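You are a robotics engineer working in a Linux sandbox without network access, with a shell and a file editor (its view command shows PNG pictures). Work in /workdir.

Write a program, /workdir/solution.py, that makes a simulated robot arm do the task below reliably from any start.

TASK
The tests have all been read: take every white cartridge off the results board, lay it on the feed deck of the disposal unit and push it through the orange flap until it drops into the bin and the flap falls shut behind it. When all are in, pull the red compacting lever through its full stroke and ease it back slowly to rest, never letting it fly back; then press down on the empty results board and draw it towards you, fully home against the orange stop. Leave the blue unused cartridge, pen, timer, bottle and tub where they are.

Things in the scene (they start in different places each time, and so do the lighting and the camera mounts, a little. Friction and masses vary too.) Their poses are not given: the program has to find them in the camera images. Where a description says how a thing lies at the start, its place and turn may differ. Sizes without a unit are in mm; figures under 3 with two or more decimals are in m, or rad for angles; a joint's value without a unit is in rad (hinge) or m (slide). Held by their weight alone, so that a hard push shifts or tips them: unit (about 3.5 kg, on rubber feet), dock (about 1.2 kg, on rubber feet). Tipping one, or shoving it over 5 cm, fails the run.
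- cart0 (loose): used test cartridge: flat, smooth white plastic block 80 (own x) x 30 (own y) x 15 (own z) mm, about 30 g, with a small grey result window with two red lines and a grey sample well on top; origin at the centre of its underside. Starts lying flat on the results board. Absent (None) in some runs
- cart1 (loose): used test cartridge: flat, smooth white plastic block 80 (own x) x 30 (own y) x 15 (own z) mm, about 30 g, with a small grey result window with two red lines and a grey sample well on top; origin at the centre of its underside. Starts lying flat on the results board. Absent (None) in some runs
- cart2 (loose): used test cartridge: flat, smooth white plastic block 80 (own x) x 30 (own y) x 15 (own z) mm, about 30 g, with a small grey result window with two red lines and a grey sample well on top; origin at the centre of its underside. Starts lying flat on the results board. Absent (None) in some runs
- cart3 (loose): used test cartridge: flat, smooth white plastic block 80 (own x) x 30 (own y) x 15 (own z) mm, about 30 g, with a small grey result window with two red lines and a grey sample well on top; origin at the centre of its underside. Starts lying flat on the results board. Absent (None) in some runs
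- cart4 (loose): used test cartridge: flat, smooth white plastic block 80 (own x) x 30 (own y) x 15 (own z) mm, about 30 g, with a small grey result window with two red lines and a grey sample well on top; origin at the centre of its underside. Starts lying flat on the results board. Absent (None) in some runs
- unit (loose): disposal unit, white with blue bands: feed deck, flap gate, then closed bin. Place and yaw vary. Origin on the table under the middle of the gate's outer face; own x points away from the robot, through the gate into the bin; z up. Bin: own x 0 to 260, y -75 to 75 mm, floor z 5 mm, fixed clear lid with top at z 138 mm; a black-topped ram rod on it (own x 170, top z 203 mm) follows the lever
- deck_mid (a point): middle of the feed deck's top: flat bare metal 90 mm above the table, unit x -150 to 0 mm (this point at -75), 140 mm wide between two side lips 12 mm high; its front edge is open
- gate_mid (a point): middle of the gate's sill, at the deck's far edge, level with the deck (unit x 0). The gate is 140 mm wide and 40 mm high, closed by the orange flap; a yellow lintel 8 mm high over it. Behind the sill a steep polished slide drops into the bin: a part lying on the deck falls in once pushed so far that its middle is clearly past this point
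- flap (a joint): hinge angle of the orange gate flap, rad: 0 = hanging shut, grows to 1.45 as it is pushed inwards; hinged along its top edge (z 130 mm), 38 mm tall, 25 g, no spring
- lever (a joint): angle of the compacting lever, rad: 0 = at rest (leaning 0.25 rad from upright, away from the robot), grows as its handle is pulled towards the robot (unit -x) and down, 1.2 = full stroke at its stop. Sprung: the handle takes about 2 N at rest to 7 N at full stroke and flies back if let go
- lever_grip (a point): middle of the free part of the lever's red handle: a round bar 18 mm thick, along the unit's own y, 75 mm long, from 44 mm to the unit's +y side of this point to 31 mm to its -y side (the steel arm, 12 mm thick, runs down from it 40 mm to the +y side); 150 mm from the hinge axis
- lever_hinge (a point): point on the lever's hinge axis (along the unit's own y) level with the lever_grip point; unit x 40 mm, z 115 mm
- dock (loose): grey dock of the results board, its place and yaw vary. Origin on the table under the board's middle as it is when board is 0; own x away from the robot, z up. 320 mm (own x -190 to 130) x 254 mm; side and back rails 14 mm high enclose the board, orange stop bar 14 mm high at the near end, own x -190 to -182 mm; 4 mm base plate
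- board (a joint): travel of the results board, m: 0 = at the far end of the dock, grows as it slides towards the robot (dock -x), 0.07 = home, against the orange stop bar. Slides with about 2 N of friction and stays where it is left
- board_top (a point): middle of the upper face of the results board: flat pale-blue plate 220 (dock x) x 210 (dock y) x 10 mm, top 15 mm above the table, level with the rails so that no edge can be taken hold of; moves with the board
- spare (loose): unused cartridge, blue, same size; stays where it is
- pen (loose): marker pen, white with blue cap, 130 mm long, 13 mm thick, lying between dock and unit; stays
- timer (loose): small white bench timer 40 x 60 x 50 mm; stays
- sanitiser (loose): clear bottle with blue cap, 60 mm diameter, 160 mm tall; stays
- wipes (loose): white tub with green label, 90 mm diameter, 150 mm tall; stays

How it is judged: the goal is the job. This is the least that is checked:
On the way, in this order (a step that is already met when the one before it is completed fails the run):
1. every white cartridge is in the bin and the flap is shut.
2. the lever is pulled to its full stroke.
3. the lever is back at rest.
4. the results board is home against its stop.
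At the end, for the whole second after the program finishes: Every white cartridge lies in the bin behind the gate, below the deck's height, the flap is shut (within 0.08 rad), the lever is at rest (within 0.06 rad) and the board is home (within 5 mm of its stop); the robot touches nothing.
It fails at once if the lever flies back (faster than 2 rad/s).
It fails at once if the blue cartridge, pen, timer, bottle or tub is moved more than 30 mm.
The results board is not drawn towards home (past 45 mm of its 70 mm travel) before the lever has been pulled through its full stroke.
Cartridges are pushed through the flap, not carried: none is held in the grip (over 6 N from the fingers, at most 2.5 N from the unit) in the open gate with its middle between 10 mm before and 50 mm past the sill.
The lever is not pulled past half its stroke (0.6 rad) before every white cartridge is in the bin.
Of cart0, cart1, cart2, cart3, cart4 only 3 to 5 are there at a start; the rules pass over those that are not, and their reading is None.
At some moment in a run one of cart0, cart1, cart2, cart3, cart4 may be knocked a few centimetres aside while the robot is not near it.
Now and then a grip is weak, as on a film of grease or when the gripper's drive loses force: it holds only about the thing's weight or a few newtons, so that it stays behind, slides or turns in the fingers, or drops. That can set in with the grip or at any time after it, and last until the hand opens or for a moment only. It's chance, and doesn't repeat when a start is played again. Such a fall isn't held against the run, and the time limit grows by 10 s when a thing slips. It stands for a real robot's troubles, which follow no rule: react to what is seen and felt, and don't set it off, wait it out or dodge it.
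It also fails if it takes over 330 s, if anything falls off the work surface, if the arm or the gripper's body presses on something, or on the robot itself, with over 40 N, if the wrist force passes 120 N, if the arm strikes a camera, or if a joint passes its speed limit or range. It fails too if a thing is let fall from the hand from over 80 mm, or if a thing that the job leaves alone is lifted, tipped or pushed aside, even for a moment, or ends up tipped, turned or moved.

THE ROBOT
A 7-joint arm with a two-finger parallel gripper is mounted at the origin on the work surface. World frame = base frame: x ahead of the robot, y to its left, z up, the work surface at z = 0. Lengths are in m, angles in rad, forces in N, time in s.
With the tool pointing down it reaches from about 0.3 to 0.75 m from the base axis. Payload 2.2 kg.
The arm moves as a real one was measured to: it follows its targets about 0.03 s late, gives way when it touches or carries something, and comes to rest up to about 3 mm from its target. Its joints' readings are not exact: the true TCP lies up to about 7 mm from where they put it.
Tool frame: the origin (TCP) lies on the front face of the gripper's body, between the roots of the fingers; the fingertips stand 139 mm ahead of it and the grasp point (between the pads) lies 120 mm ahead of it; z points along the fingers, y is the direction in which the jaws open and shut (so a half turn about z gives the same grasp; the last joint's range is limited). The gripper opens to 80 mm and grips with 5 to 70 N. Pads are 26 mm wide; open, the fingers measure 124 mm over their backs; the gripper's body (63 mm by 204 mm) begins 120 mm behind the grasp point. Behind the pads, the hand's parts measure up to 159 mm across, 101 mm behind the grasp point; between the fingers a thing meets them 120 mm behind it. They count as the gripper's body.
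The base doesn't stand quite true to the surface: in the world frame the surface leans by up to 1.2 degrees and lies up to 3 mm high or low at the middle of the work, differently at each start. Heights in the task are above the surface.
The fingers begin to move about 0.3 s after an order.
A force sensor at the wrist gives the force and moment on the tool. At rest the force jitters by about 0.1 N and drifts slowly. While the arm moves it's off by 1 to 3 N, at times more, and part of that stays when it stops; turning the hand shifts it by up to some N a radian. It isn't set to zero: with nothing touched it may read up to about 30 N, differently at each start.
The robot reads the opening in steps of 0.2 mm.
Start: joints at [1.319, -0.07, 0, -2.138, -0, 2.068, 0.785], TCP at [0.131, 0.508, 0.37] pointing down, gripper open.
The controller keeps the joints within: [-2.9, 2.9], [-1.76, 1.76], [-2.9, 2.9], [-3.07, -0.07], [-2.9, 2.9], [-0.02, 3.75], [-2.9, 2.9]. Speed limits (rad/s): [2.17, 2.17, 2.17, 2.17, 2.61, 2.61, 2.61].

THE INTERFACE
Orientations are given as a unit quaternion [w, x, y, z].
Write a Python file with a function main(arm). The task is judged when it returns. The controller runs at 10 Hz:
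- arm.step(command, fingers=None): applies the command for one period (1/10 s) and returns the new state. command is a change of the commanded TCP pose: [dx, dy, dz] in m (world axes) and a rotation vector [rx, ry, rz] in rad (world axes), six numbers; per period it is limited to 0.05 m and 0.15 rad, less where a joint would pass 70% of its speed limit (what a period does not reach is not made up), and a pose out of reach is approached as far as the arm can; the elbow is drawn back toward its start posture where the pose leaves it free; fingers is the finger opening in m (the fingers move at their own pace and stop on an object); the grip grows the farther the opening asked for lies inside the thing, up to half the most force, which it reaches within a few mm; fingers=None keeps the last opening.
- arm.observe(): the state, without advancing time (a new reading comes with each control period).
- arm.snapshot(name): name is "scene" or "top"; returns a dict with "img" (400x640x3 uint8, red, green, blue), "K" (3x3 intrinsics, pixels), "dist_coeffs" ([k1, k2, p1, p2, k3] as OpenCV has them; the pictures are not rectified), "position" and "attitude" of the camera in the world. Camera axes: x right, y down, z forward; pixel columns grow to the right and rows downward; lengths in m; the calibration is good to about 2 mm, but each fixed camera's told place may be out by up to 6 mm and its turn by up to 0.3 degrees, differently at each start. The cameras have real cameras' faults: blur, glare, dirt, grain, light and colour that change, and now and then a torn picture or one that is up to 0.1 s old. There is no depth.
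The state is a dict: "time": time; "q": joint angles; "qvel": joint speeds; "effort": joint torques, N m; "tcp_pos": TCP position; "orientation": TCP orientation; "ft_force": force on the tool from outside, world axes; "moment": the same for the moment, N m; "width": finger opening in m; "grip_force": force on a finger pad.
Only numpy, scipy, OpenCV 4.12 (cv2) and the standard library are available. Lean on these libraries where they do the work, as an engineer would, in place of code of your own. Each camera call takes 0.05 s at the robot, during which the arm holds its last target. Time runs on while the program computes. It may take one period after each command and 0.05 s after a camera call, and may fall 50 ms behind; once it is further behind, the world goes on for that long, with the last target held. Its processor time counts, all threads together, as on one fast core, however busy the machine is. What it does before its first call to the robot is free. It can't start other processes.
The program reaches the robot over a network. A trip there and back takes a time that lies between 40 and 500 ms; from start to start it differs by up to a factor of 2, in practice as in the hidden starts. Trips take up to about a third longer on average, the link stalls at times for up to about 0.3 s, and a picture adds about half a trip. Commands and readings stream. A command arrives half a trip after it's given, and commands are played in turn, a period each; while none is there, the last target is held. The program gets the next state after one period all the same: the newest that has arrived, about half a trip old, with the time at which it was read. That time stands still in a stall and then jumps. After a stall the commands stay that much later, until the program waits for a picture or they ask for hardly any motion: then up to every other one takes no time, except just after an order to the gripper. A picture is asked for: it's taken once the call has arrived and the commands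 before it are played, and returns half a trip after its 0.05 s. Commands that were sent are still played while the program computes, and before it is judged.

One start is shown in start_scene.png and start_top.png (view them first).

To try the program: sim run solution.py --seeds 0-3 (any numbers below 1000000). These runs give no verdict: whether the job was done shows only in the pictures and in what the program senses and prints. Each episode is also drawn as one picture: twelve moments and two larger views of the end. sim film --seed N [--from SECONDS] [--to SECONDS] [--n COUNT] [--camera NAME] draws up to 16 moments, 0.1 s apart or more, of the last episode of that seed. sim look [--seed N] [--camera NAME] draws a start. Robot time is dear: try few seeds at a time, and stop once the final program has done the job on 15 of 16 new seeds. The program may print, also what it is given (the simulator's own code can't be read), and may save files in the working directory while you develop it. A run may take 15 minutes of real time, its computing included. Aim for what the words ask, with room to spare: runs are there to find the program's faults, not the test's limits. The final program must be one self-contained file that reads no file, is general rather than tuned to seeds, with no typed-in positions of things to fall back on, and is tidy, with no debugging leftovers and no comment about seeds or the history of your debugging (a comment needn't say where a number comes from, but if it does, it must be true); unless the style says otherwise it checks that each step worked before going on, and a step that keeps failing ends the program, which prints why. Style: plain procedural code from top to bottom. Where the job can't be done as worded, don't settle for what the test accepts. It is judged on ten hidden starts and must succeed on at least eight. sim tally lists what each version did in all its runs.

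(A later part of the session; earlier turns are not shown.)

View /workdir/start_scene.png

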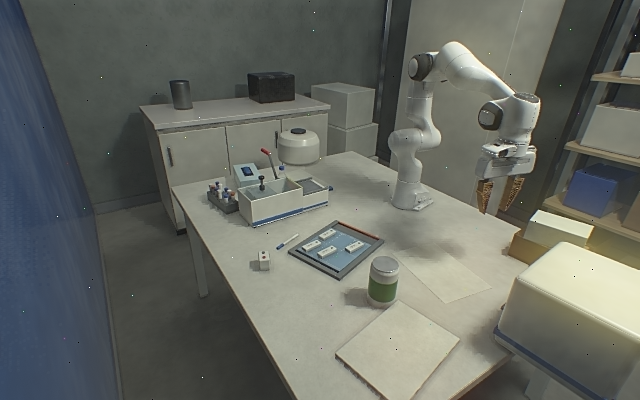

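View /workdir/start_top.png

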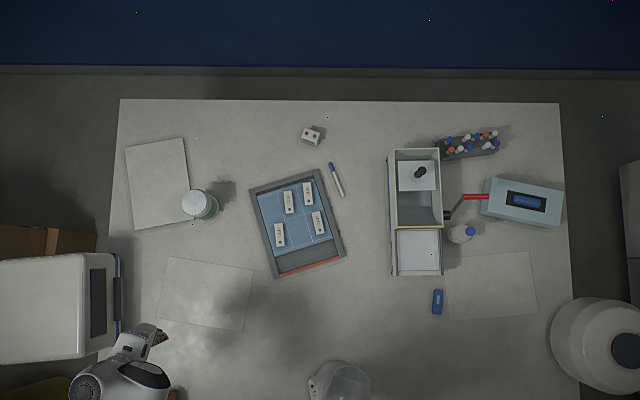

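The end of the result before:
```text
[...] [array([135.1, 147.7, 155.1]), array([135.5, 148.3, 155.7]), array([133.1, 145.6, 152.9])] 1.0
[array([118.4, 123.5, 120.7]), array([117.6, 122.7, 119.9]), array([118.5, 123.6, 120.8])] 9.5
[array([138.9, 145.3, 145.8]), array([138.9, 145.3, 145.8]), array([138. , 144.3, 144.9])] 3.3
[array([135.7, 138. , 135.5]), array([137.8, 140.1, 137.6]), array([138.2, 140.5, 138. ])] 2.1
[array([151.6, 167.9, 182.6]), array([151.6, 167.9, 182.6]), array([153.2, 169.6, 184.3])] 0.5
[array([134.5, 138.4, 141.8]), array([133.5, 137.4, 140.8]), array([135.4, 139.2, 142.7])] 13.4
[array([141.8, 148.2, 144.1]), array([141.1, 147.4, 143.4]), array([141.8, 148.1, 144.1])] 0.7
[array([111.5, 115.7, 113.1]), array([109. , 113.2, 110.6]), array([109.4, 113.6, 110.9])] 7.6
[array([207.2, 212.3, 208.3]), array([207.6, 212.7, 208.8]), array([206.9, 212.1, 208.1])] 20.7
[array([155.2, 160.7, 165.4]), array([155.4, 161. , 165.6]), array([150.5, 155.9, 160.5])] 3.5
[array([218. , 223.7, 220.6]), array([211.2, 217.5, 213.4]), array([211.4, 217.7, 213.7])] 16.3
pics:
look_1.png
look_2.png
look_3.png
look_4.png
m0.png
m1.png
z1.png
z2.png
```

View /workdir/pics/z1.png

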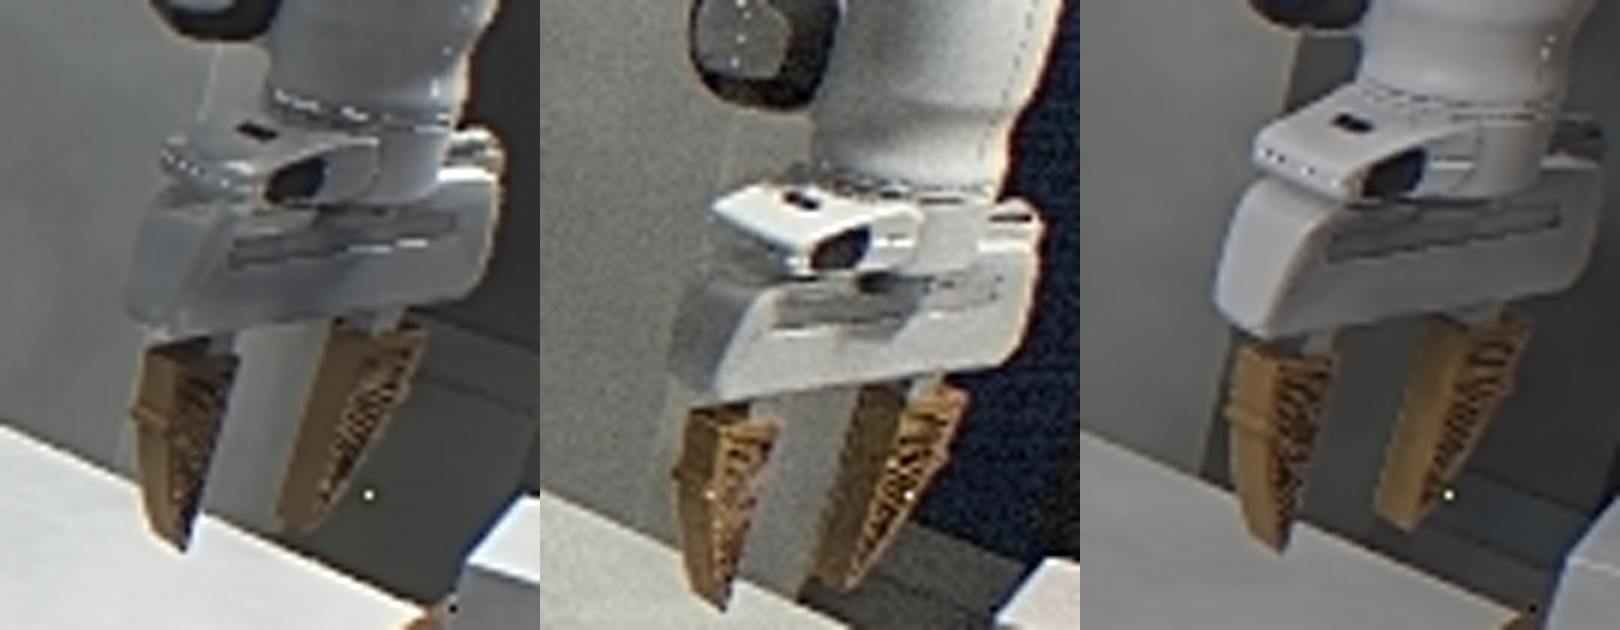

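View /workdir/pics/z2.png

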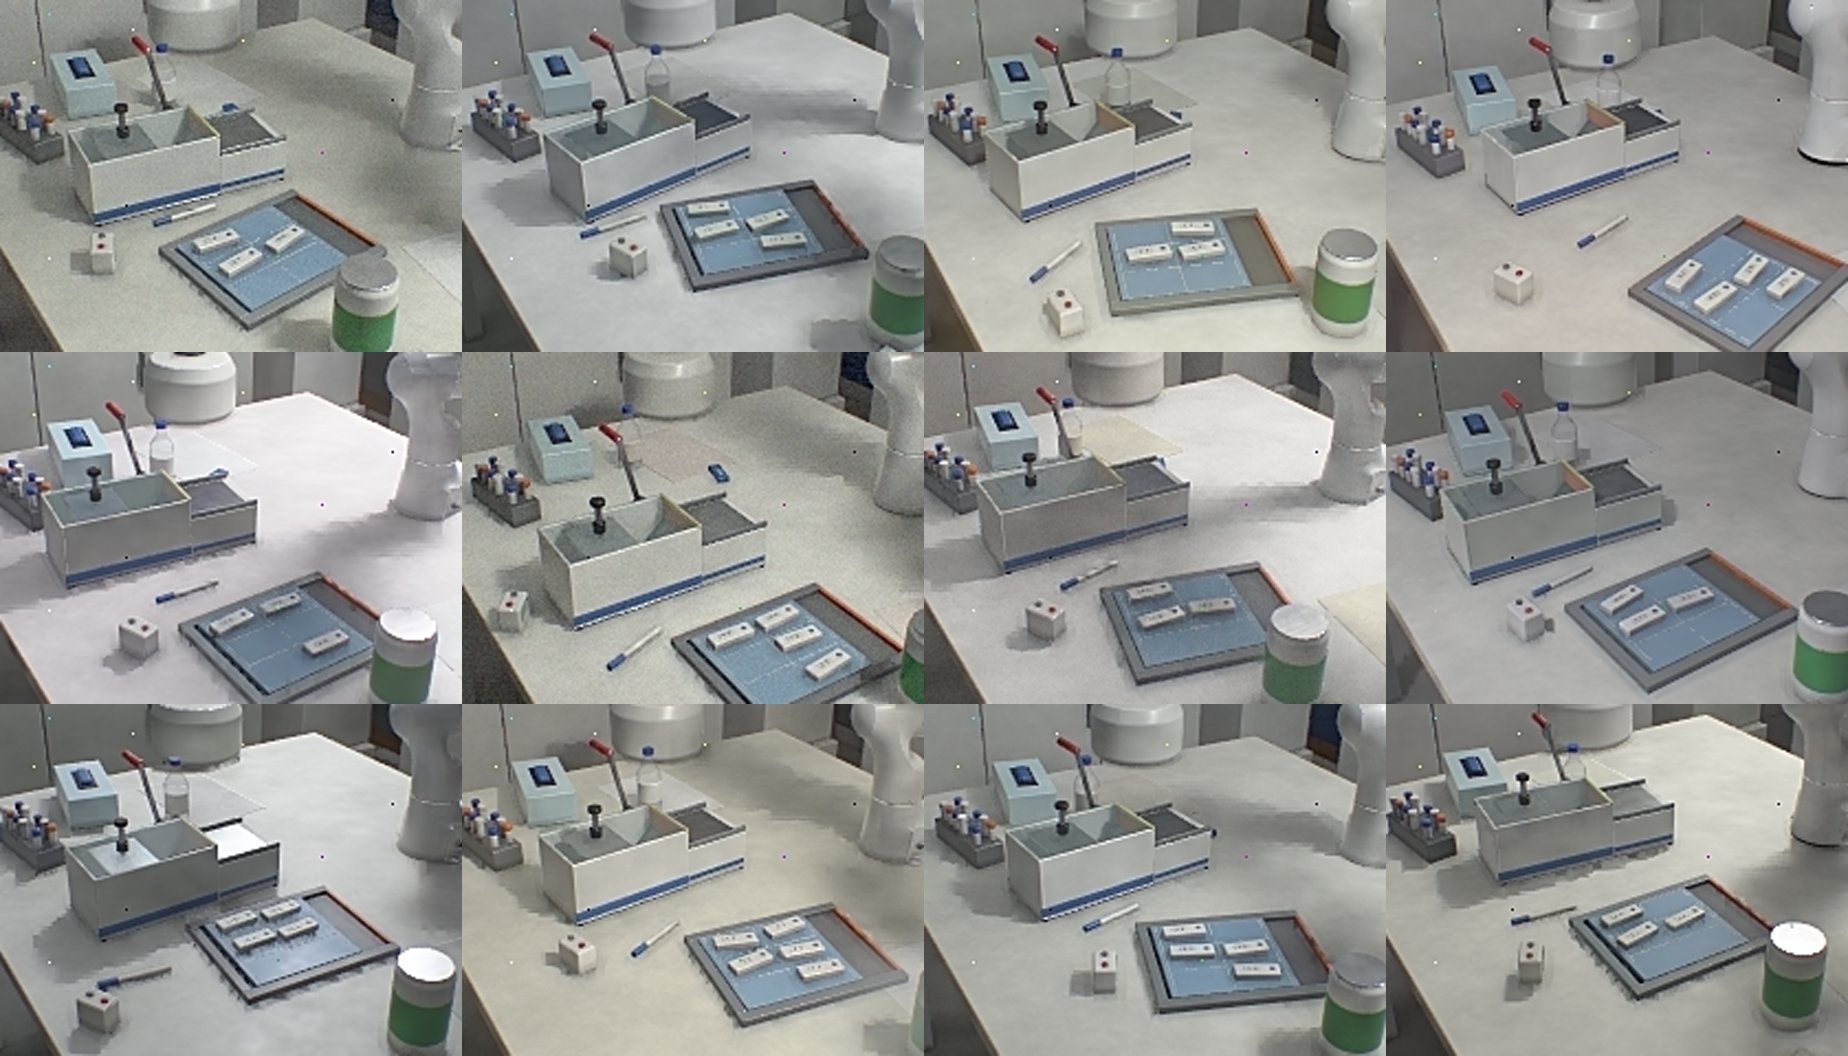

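```bash
cd /workdir; cat > v3.py <<'E'
import pickle,cv2,numpy as np
from scipy.spatial.transform import Rotation as Ro
np.set_printoptions(precision=4,suppress=True,linewidth=150)
D=[pickle.load(open(f'data/s{i}.pkl','rb')) for i in range(24)]
def view(ss):
    s=ss[0]; return dict(img=np.median([x['img'] for x in ss],0).astype(np.float32),K=s['K'],d=s['dist_coeffs'],p=s['position'],R=Ro.from_quat(s['attitude'],scalar_first=True).as_matrix())
def proj(v,P):
    c=(P-v['p'])@v['R']; n=c[...,:2]/c[...,2:]; n=n*(1+v['d'][0]*(n**2).sum(-1,keepdims=True)); return n*v['K'][0,0]+v['K'][:2,2]
def ortho(v,pose,xs,ys,z):
    X,Y=np.meshgrid(xs,ys,indexing='ij'); c,s=np.cos(pose[2]),np.sin(pose[2])
    P=np.stack([pose[0]+c*X-s*Y,pose[1]+s*X+c*Y,X*0+z],-1); uv=proj(v,P).astype(np.float32)
    return cv2.remap(v['img'],uv,None,cv2.INTER_CUBIC),P
def bar(f,P,L):
    f=cv2.GaussianBlur(f,(0,0),1); f=f-cv2.blur(f,(31,31))
    g=cv2.blur(f,(int(L/.002*.7),5)); i=np.unravel_index(g.argmax(),g.shape)
    pk=f[i[0]-3:i[0]+4,i[1]].max(); i=(i[0]-3+f[i[0]-3:i[0]+4,i[1]].argmax(),i[1])
    n,l=cv2.connectedComponents((f>pk*.45).astype(np.uint8)); Q=P[l==l[i]][:,:2]; m=Q.mean(0)
    a=np.linalg.svd(Q-m,full_matrices=False)[2][0]; a*=np.sign(a[1]); t=(Q-m)@a
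    return np.array([*m,np.arctan2(-a[0],a[1]),np.ptp(t)])
A={k:[] for k in (.09,.138,.26,'d')}
for d in D:
    v=view(d['top']); xs=np.arange(.25,.85,.002); ys=np.arange(-.55,.42,.002)
    o,P=ortho(v,(0,0,0),xs,ys,.138); u=bar(np.minimum(o[...,0],o[...,1])-o[...,2]-.5*abs(o[...,0]-o[...,1]),P,.15)
    o,P=ortho(v,(0,0,0),xs,ys,.26); f=o[...,0]-o[...,1]; f[P[...,1]>u[1]]=0; h=bar(f,P,.075)
    o,P=ortho(v,(0,0,0),xs,ys,.014); f=o[...,0]-o[...,1]; f[P[...,1]<u[1]+.07]=0; b=bar(f,P,.2)
    c,s=np.cos(u[2]),np.sin(u[2]); e=h[:2]-u[:2]
    print(u,np.array([c*e[0]+s*e[1],-s*e[0]+c*e[1],h[2]-u[2],h[3]]),b)
    for z in (.09,.138,.26): A[z].append(ortho(v,u,np.arange(.3,-.2,-.0005),np.arange(.12,-.23,-.0005),z)[0])
    A['d'].append(ortho(v,b,np.arange(.4,-.1,-.0005),np.arange(.15,-.15,-.0005),.014)[0])
M={k:np.clip(np.mean(a,0),0,255).astype(np.uint8)[...,::-1] for k,a in A.items()}
cv2.imwrite('pics/z1.png',np.hstack([M[.138],M[.09]])); cv2.imwrite('pics/z2.png',np.hstack([M['d'],M[.26]]))
E
python3 v3.py
```

View /workdir/pics/z1.png

View /workdir/pics/z2.png

```text
[ 0.5412 -0.1121 -0.1214  0.1493] [ 0.0754 -0.139   0.0038  0.0744] [0.4159 0.1667 0.0918 0.2131]
[ 0.5285 -0.1407  0.1086  0.1471] [ 0.0762 -0.1383  0.0002  0.0744] [0.5261 0.1359 1.2107 0.7316]
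[ 0.549  -0.1846  0.0957  0.1471] [ 0.0746 -0.138  -0.0065  0.0751] [0.3983 0.0907 1.5101 0.0485]
[ 0.4731 -0.216   0.0626  0.1505] [ 0.0729 -0.1366 -0.0059  0.0747] [0.4998 0.1835 0.7041 0.8101]
[ 0.5714 -0.1515 -0.1042  0.1473] [ 0.0753 -0.137   0.0018  0.0744] [0.3986 0.2343 0.0201 0.2121]
[ 0.5897 -0.0193 -0.0182  0.146 ] [ 0.0751 -0.1363 -0.0051  0.0723] [0.4102 0.3008 0.007  0.214 ]
[ 0.5609 -0.1477 -0.0538  0.1482] [ 0.0757 -0.1378  0.0014  0.0742] [0.4555 0.4067 0.7924 0.0269]
[ 0.5741 -0.1376 -0.0682  0.1468] [ 0.0745 -0.1393  0.0037  0.0726] [0.4097 0.2001 0.0351 0.2123]
[ 0.5491 -0.1143  0.0012  0.15  ] [ 0.0765 -0.1386 -0.0097  0.074 ] [ 0.3428  0.1558 -0.0703  0.2127]
[ 0.5041 -0.1539  0.0644  0.1485] [ 0.0764 -0.1365 -0.0058  0.0747] [ 0.3127  0.2592 -0.1651  0.2114]
[ 0.5226 -0.1793  0.0759  0.1468] [ 0.076  -0.1385 -0.0069  0.0729] [0.5344 0.1556 1.3512 0.6965]
[ 0.4523 -0.2293 -0.1119  0.1491] [ 0.0736 -0.1374 -0.0052  0.0754] [ 0.3499  0.1477 -0.0293  0.2102]
[ 0.6192 -0.062  -0.0741  0.1486] [ 0.074  -0.1367  0.0026  0.073 ] [0.5257 0.2039 1.5127 0.6205]
[ 0.5694 -0.1339 -0.0618  0.1503] [ 0.0762 -0.1363 -0.008   0.0749] [ 0.3931  0.1664 -0.0051  0.214 ]
[ 0.4854 -0.2336  0.0922  0.147 ] [ 0.0745 -0.1408 -0.0044  0.0764] [0.5271 0.1358 0.7111 0.8206]
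[ 0.4917 -0.1326 -0.1078  0.1471] [ 0.0752 -0.1388 -0.0061  0.0747] [ 0.3144  0.1649 -0.1844  0.2138]
[ 0.4562 -0.2393  0.1037  0.1511] [ 0.0756 -0.1379 -0.0064  0.0764] [0.4389 0.0967 0.0868 0.2131]
[ 0.5406 -0.1112 -0.0367  0.1483] [ 0.0746 -0.1384  0.0032  0.0743] [0.5341 0.1758 1.5368 0.6111]
[ 0.5497 -0.1821  0.0156  0.148 ] [ 0.0722 -0.139  -0.0066  0.0721] [ 0.3758  0.2432 -0.062   0.2126]
[ 0.576  -0.0163 -0.1032  0.1489] [ 0.0733 -0.1372 -0.007   0.0729] [0.5141 0.2861 1.2032 0.5406]
[ 0.5323 -0.2119  0.013   0.15  ] [ 0.0748 -0.139  -0.0071  0.0761] [0.5468 0.0958 0.7761 0.7987]
[ 0.5191 -0.1171  0.0912  0.1508] [ 0.0775 -0.1372 -0.0105  0.0762] [0.4846 0.1727 1.2999 0.6485]
[ 0.5235 -0.245   0.0353  0.1503] [ 0.0763 -0.1389  0.002   0.0745] [ 0.4269  0.3883 -1.3117  0.2814]
[ 0.5125 -0.1367 -0.0978  0.1508] [ 0.075  -0.1374 -0.0052  0.0748] [ 0.509  0.418 -0.     0.   ]
```

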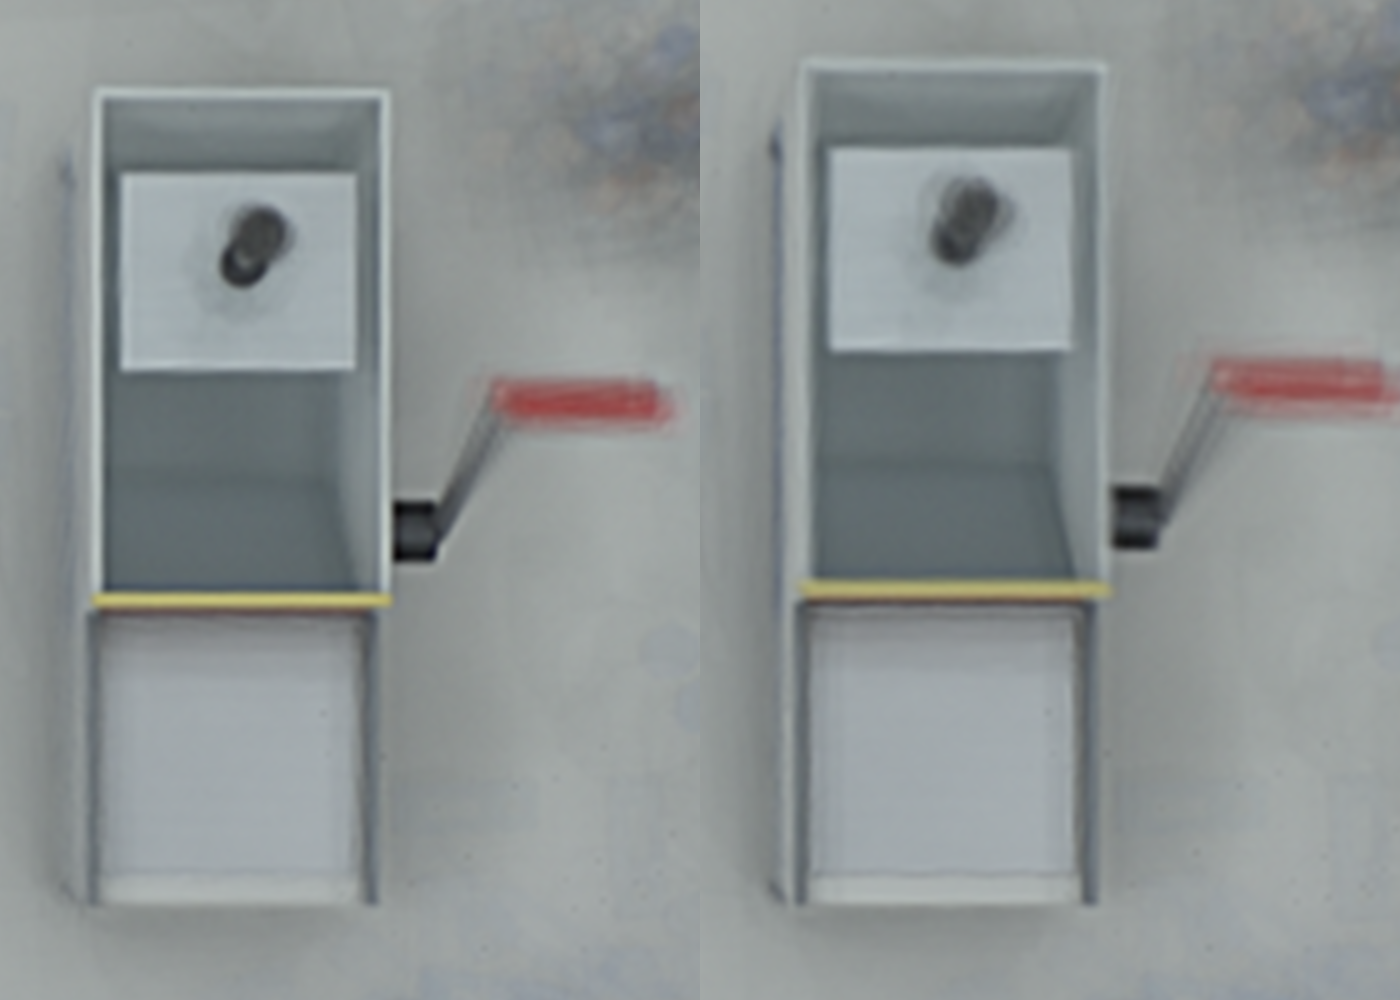

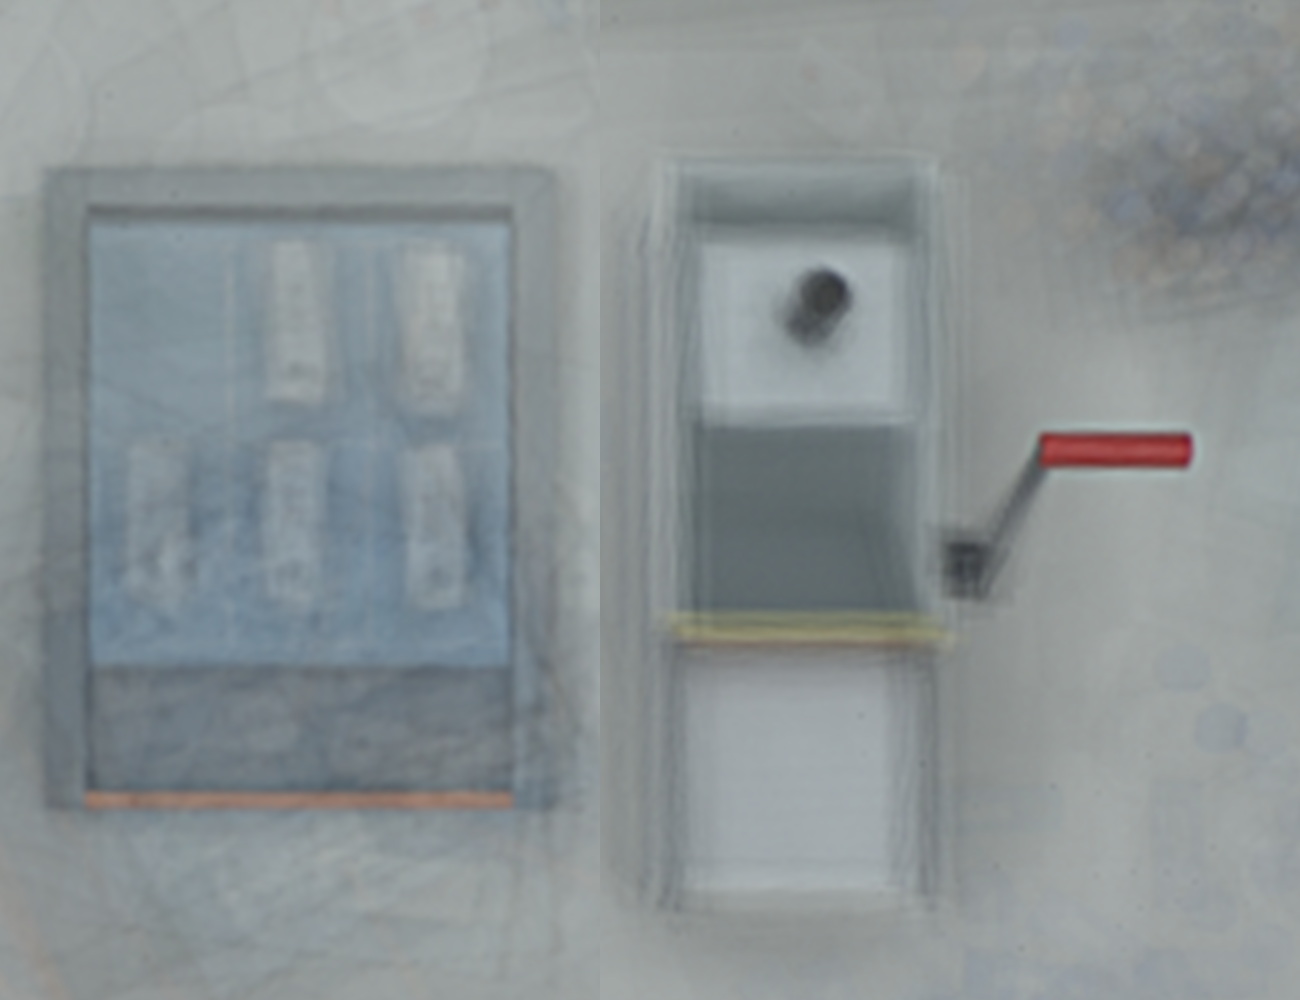

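```bash
cd /workdir; cat > vis.py <<'E'
import cv2
import numpy as np
from scipy.spatial.transform import Rotation

cv2.setNumThreads(1)

def to_world(pose, x, y, z):
    c, s = np.cos(pose[2]), np.sin(pose[2])
    return np.stack(np.broadcast_arrays(pose[0] + c * x - s * y, pose[1] + s * x + c * y, z), -1)

def to_local(pose, point):
    c, s = np.cos(pose[2]), np.sin(pose[2])
    dx, dy = point[..., 0] - pose[0], point[..., 1] - pose[1]
    return c * dx + s * dy, c * dy - s * dx

def make_view(shots):
    view = dict(shots[0])
    img = np.median([s["img"] for s in shots], axis=0).astype(np.float32)
    img /= np.median(img[120:320, 200:480].reshape(-1, 3), axis=0)
    r, g, b = cv2.split(img)
    view.update(img=img, R=Rotation.from_quat(view["attitude"], scalar_first=True).as_matrix(),
                white=r, dark=-g, red=r - np.maximum(g, b), yellow=np.minimum(r, g) - b, blue=b - r)
    return view

def project(view, points):
    cam = ((points - view["position"]) @ view["R"]).astype(np.float32)
    x, y = cam[..., 0] / cam[..., 2], cam[..., 1] / cam[..., 2]
    k1, k2, p1, p2, k3 = map(float, view["dist_coeffs"])
    r2 = x * x + y * y
    radial = 1 + r2 * (k1 + r2 * (k2 + r2 * k3))
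    u = x * radial + 2 * p1 * x * y + p2 * (r2 + 2 * x * x)
    v = y * radial + 2 * p2 * x * y + p1 * (r2 + 2 * y * y)
    K = view["K"].astype(np.float32)
    return K[0, 0] * u + K[0, 2], K[1, 1] * v + K[1, 2]

def sample(view, colour, points):
    return cv2.remap(view[colour], *project(view, points), cv2.INTER_LINEAR, borderMode=cv2.BORDER_REPLICATE)

def grid(half_x, half_y, cell):
    nx, ny = int(round(half_x / cell)), int(round(half_y / cell))
    return np.meshgrid(np.arange(-nx, nx + 1) * cell, np.arange(-ny, ny + 1) * cell, indexing="ij")

def box(x, y, length, width, cell):
    return np.clip((length / 2 - abs(x)) / cell + 0.5, 0, 1) * np.clip((width / 2 - abs(y)) / cell + 0.5, 0, 1)

def contrast(view, patch, pose, reach, cell):
    colour, px, py, pz, length, width = patch
    rim = 0.008
    x, y = grid(length / 2 + rim, width / 2 + rim, cell)
    inside = box(x, y, length, width, cell)
    kernel = inside / inside.sum() - (1 - inside) / (1 - inside).sum()
    gx, gy = grid(round(reach[0] / cell) * cell + x.max(), round(reach[1] / cell) * cell + y.max(), cell)
    plan = sample(view, colour, to_world(pose, gx + px, gy + py, pz))
    return cv2.matchTemplate(plan, kernel.astype(np.float32), cv2.TM_CCORR)

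def fit(view, patches, pose, reach, cell, turns):
    x, y = grid(*reach, cell)
    best, best_pose = -1.0, None
    for turn in turns:
        frame = (pose[0], pose[1], pose[2] + turn)
        maps = [np.maximum(contrast(view, p, frame, reach, cell), 0) for p in patches]
        score = np.prod(maps, axis=0) ** (1 / len(maps))
        i = np.unravel_index(score.argmax(), score.shape)
        if score[i] > best:
            best, best_pose = float(score[i]), to_world(frame, x[i], y[i], frame[2])
    return best_pose, best

LINTEL = ("yellow", 0.0025, 0.0, 0.138, 0.006, 0.150)
HANDLE = ("red", 0.077, -0.138, 0.260, 0.018, 0.075)
STOP = ("red", -0.186, 0.0, 0.014, 0.008, 0.212)
BOARD = ("blue", 0.0, 0.0, 0.015, 0.220, 0.210)
DOCK = ("dark", -0.030, 0.0, 0.014, 0.320, 0.254)
WORK=(0.5,0,0)
def locate(view, coarse, fine):
    pose, _ = fit(view, coarse, WORK, (0.36, 0.48), 0.004, np.arange(-0.7, 0.71, 0.05))
    return fit(view, fine, pose, (0.008, 0.008), 0.001, np.arange(-0.05, 0.051, 0.005))
E
cat > v4.py <<'E'
import pickle,time
from vis import *
np.set_printoptions(precision=4,suppress=True,linewidth=150)
D=[pickle.load(open(f'data/s{i}.pkl','rb')) for i in range(24)]
CART=("white",0,0,.03,.08,.03)
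A=[]
for d in D:
    t=time.process_time(); v=make_view(d['top'])
    u,su=locate(v,[LINTEL,HANDLE],[LINTEL,HANDLE]); k,sk=locate(v,[STOP,BOARD,DOCK],[STOP,DOCK])
    b,sb=fit(v,[BOARD],k,(.09,0),.001,[0])
    C=[];x,y=grid(.13,.13,.002)
    for a in np.arange(-.5,.5,.03):
        f=(b[0],b[1],b[2]+a); m=contrast(v,CART,f,(.13,.13),.002)
        for i in zip(*np.nonzero((m==cv2.dilate(m,np.ones((9,9))))&(m>.05))): C.append((m[i],to_world(f,x[i],y[i],f[2])))
    C.sort(key=lambda c:-c[0]); K=[]
    for s,p in C:
        if all(np.hypot(*(p-q)[:2])>.045 for _,q in K) and max(map(abs,to_local(b,p)))<.1: K.append((s,p))
    print(u,round(su,2),k,round(sk,2),'travel %.4f %.2f'%(-to_local(k,b)[0],sb),np.array([s for s,_ in K]).round(2),round(time.process_time()-t,2))
    gx,gy=grid(.06,.03,.0002)
    A+=[sample(v,'img',to_world(p,-gx,-gy,.03)) for s,p in K if s>.2]
cv2.imwrite('pics/z1.png',np.clip(np.mean(A,0)[...,::-1]*200,0,255))
m=np.mean(A,0); print(m[::10,150,1].round(2)); print(m[::10,100,1].round(2))
E
python3 v4.py
```

View /workdir/pics/z1.png

```text
[ 0.5389 -0.1135 -0.12  ] 0.48 [0.6    0.1949 0.09  ] 0.17 travel 0.0710 0.20 [0.37 0.07 0.07 0.06 0.06 0.05] 1.17
[ 0.5263 -0.1421  0.12  ] 0.49 [ 0.5476  0.1507 -0.28  ] 0.17 travel 0.0730 0.17 [0.47 0.46 0.25 0.15 0.12 0.07] 1.25
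[ 0.5466 -0.1843  0.09  ] 0.38 [ 0.6029  0.1477 -0.355 ] 0.24 travel 0.0710 0.16 [0.59 0.56 0.32 0.11 0.09 0.09 0.05] 1.23
[ 0.4707 -0.2147  0.05  ] 0.39 [0.5134 0.2759 0.285 ] 0.14 travel 0.0720 0.17 [0.55 0.52 0.27 0.14 0.12 0.11 0.09] 1.31
[ 0.5693 -0.1507 -0.1   ] 0.39 [0.585 0.242 0.02 ] 0.23 travel 0.0720 0.17 [0.37 0.36 0.19 0.05] 1.19
[ 0.588 -0.018 -0.02 ] 0.41 [0.596 0.334 0.005] 0.21 travel 0.0720 0.16 [0.52 0.49 0.44 0.32 0.07 0.06 0.05] 1.25
[ 0.5587 -0.1481 -0.045 ] 0.41 [ 0.6025  0.2195 -0.25  ] 0.24 travel 0.0710 0.20 [0.39 0.24 0.06 0.06 0.06 0.05] 1.2
[ 0.5712 -0.1388 -0.07  ] 0.41 [0.5957 0.209  0.035 ] 0.21 travel 0.0720 0.22 [0.52 0.23 0.13 0.12 0.12 0.12] 1.28
[ 0.547 -0.115  0.01 ] 0.45 [ 0.5317  0.1926 -0.065 ] 0.2 travel 0.0710 0.18 [0.55 0.34 0.17 0.17 0.14 0.08 0.07 0.06] 1.45
[ 0.5017 -0.1532  0.075 ] 0.36 [ 0.4914  0.1975 -0.16  ] 0.15 travel 0.0720 0.15 [0.41 0.37 0.19 0.19 0.18 0.1  0.05] 1.35
[ 0.5202 -0.1809  0.085 ] 0.48 [ 0.5533  0.1892 -0.375 ] 0.07 travel 0.0740 0.13 [0.59 0.56 0.32 0.22 0.1  0.08 0.06 0.05] 1.27
[ 0.45   -0.2282 -0.115 ] 0.28 [ 0.536  0.145 -0.025] 0.17 travel 0.0720 0.16 [0.35 0.17 0.1  0.06] 1.16
[ 0.6165 -0.061  -0.075 ] 0.44 [0.5243 0.3154 0.365 ] 0.18 travel 0.0720 0.17 [0.51 0.18 0.16 0.14 0.13 0.12 0.09 0.08 0.08 0.06] 1.24
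[ 0.5675 -0.1325 -0.055 ] 0.4 [ 0.579  0.156 -0.005] 0.22 travel 0.0710 0.12 [0.48 0.47 0.46 0.28 0.08 0.06] 1.25
[ 0.4835 -0.2358  0.09  ] 0.34 [0.5026 0.2905 0.355 ] 0.17 travel 0.0710 0.15 [0.49 0.46 0.44 0.28 0.2  0.07 0.06] 1.28
[ 0.4897 -0.1326 -0.11  ] 0.38 [ 0.5032  0.1616 -0.185 ] 0.18 travel 0.0710 0.19 [0.46 0.13 0.09 0.08 0.06 0.06 0.06 0.05] 1.35
[ 0.4537 -0.2398  0.11  ] 0.44 [0.6237 0.121  0.085 ] 0.18 travel 0.0720 0.16 [0.53 0.51 0.5  0.31 0.1  0.07] 1.46
[ 0.5385 -0.1111 -0.04  ] 0.41 [0.5059 0.2761 0.39  ] 0.17 travel 0.0720 0.17 [0.49 0.48 0.48 0.29 0.21 0.13 0.06] 1.34
[ 0.547 -0.182  0.005] 0.37 [ 0.5616  0.2302 -0.065 ] 0.2 travel 0.0720 0.21 [0.43 0.4  0.2  0.17 0.06 0.06 0.06 0.05] 1.21
[ 0.5738 -0.0154 -0.11  ] 0.38 [0.5759 0.3959 0.185 ] 0.18 travel 0.0720 0.13 [0.47 0.46 0.16 0.13 0.11] 1.31
[ 0.53  -0.213  0.01 ] 0.35 [ 0.5889  0.1253 -0.275 ] 0.27 travel 0.0710 0.17 [0.4  0.39 0.22 0.07 0.05] 1.44
[ 0.5168 -0.1169  0.105 ] 0.38 [0.5023 0.2173 0.25  ] 0.19 travel 0.0720 0.19 [0.42 0.4  0.21 0.14 0.1  0.08 0.06] 1.29
[ 0.5213 -0.2462  0.045 ] 0.38 [0.5122 0.3179 0.385 ] 0.17 travel 0.0720 0.15 [0.42 0.41 0.4  0.2 ] 1.29
[ 0.5105 -0.1357 -0.1   ] 0.35 [ 0.6458  0.2141 -0.415 ] 0.11 travel 0.0710 0.19 [0.51 0.51 0.16 0.09 0.09 0.05] 1.23
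[0.93 0.88 0.85 0.85 0.85 0.83 0.81 0.77 0.74 0.76 0.88 1.05 1.13 1.13 1.12 1.12 1.11 1.09 1.05 1.04 1.03 0.99 0.86 0.82 0.95 1.03 1.05 0.99 0.88
 0.87 0.95 0.97 0.96 0.96 0.99 1.01 1.02 1.02 1.04 1.04 0.96 0.8  0.68 0.65 0.71 0.88 1.07 1.16 1.15 1.05 0.85 0.72 0.7  0.74 0.8  0.83 0.85 0.86
 0.87 0.89 0.9 ]
[0.9  0.88 0.87 0.87 0.88 0.87 0.86 0.84 0.82 0.82 0.93 1.09 1.17 1.18 1.17 1.17 1.17 1.17 1.18 1.18 1.18 1.18 1.19 1.18 1.18 1.17 1.17 1.16 1.14
 1.12 1.08 1.07 1.06 1.07 1.07 1.07 1.07 1.06 1.06 1.09 1.11 1.14 1.17 1.18 1.19 1.19 1.19 1.2  1.19 1.09 0.92 0.81 0.8  0.83 0.87 0.88 0.89 0.89
 0.88 0.86 0.85]
[ WARN:0@33.077] global loadsave.cpp:1063 imwrite_ Unsupported depth image for selected encoder is fallbacked to CV_8U.
```

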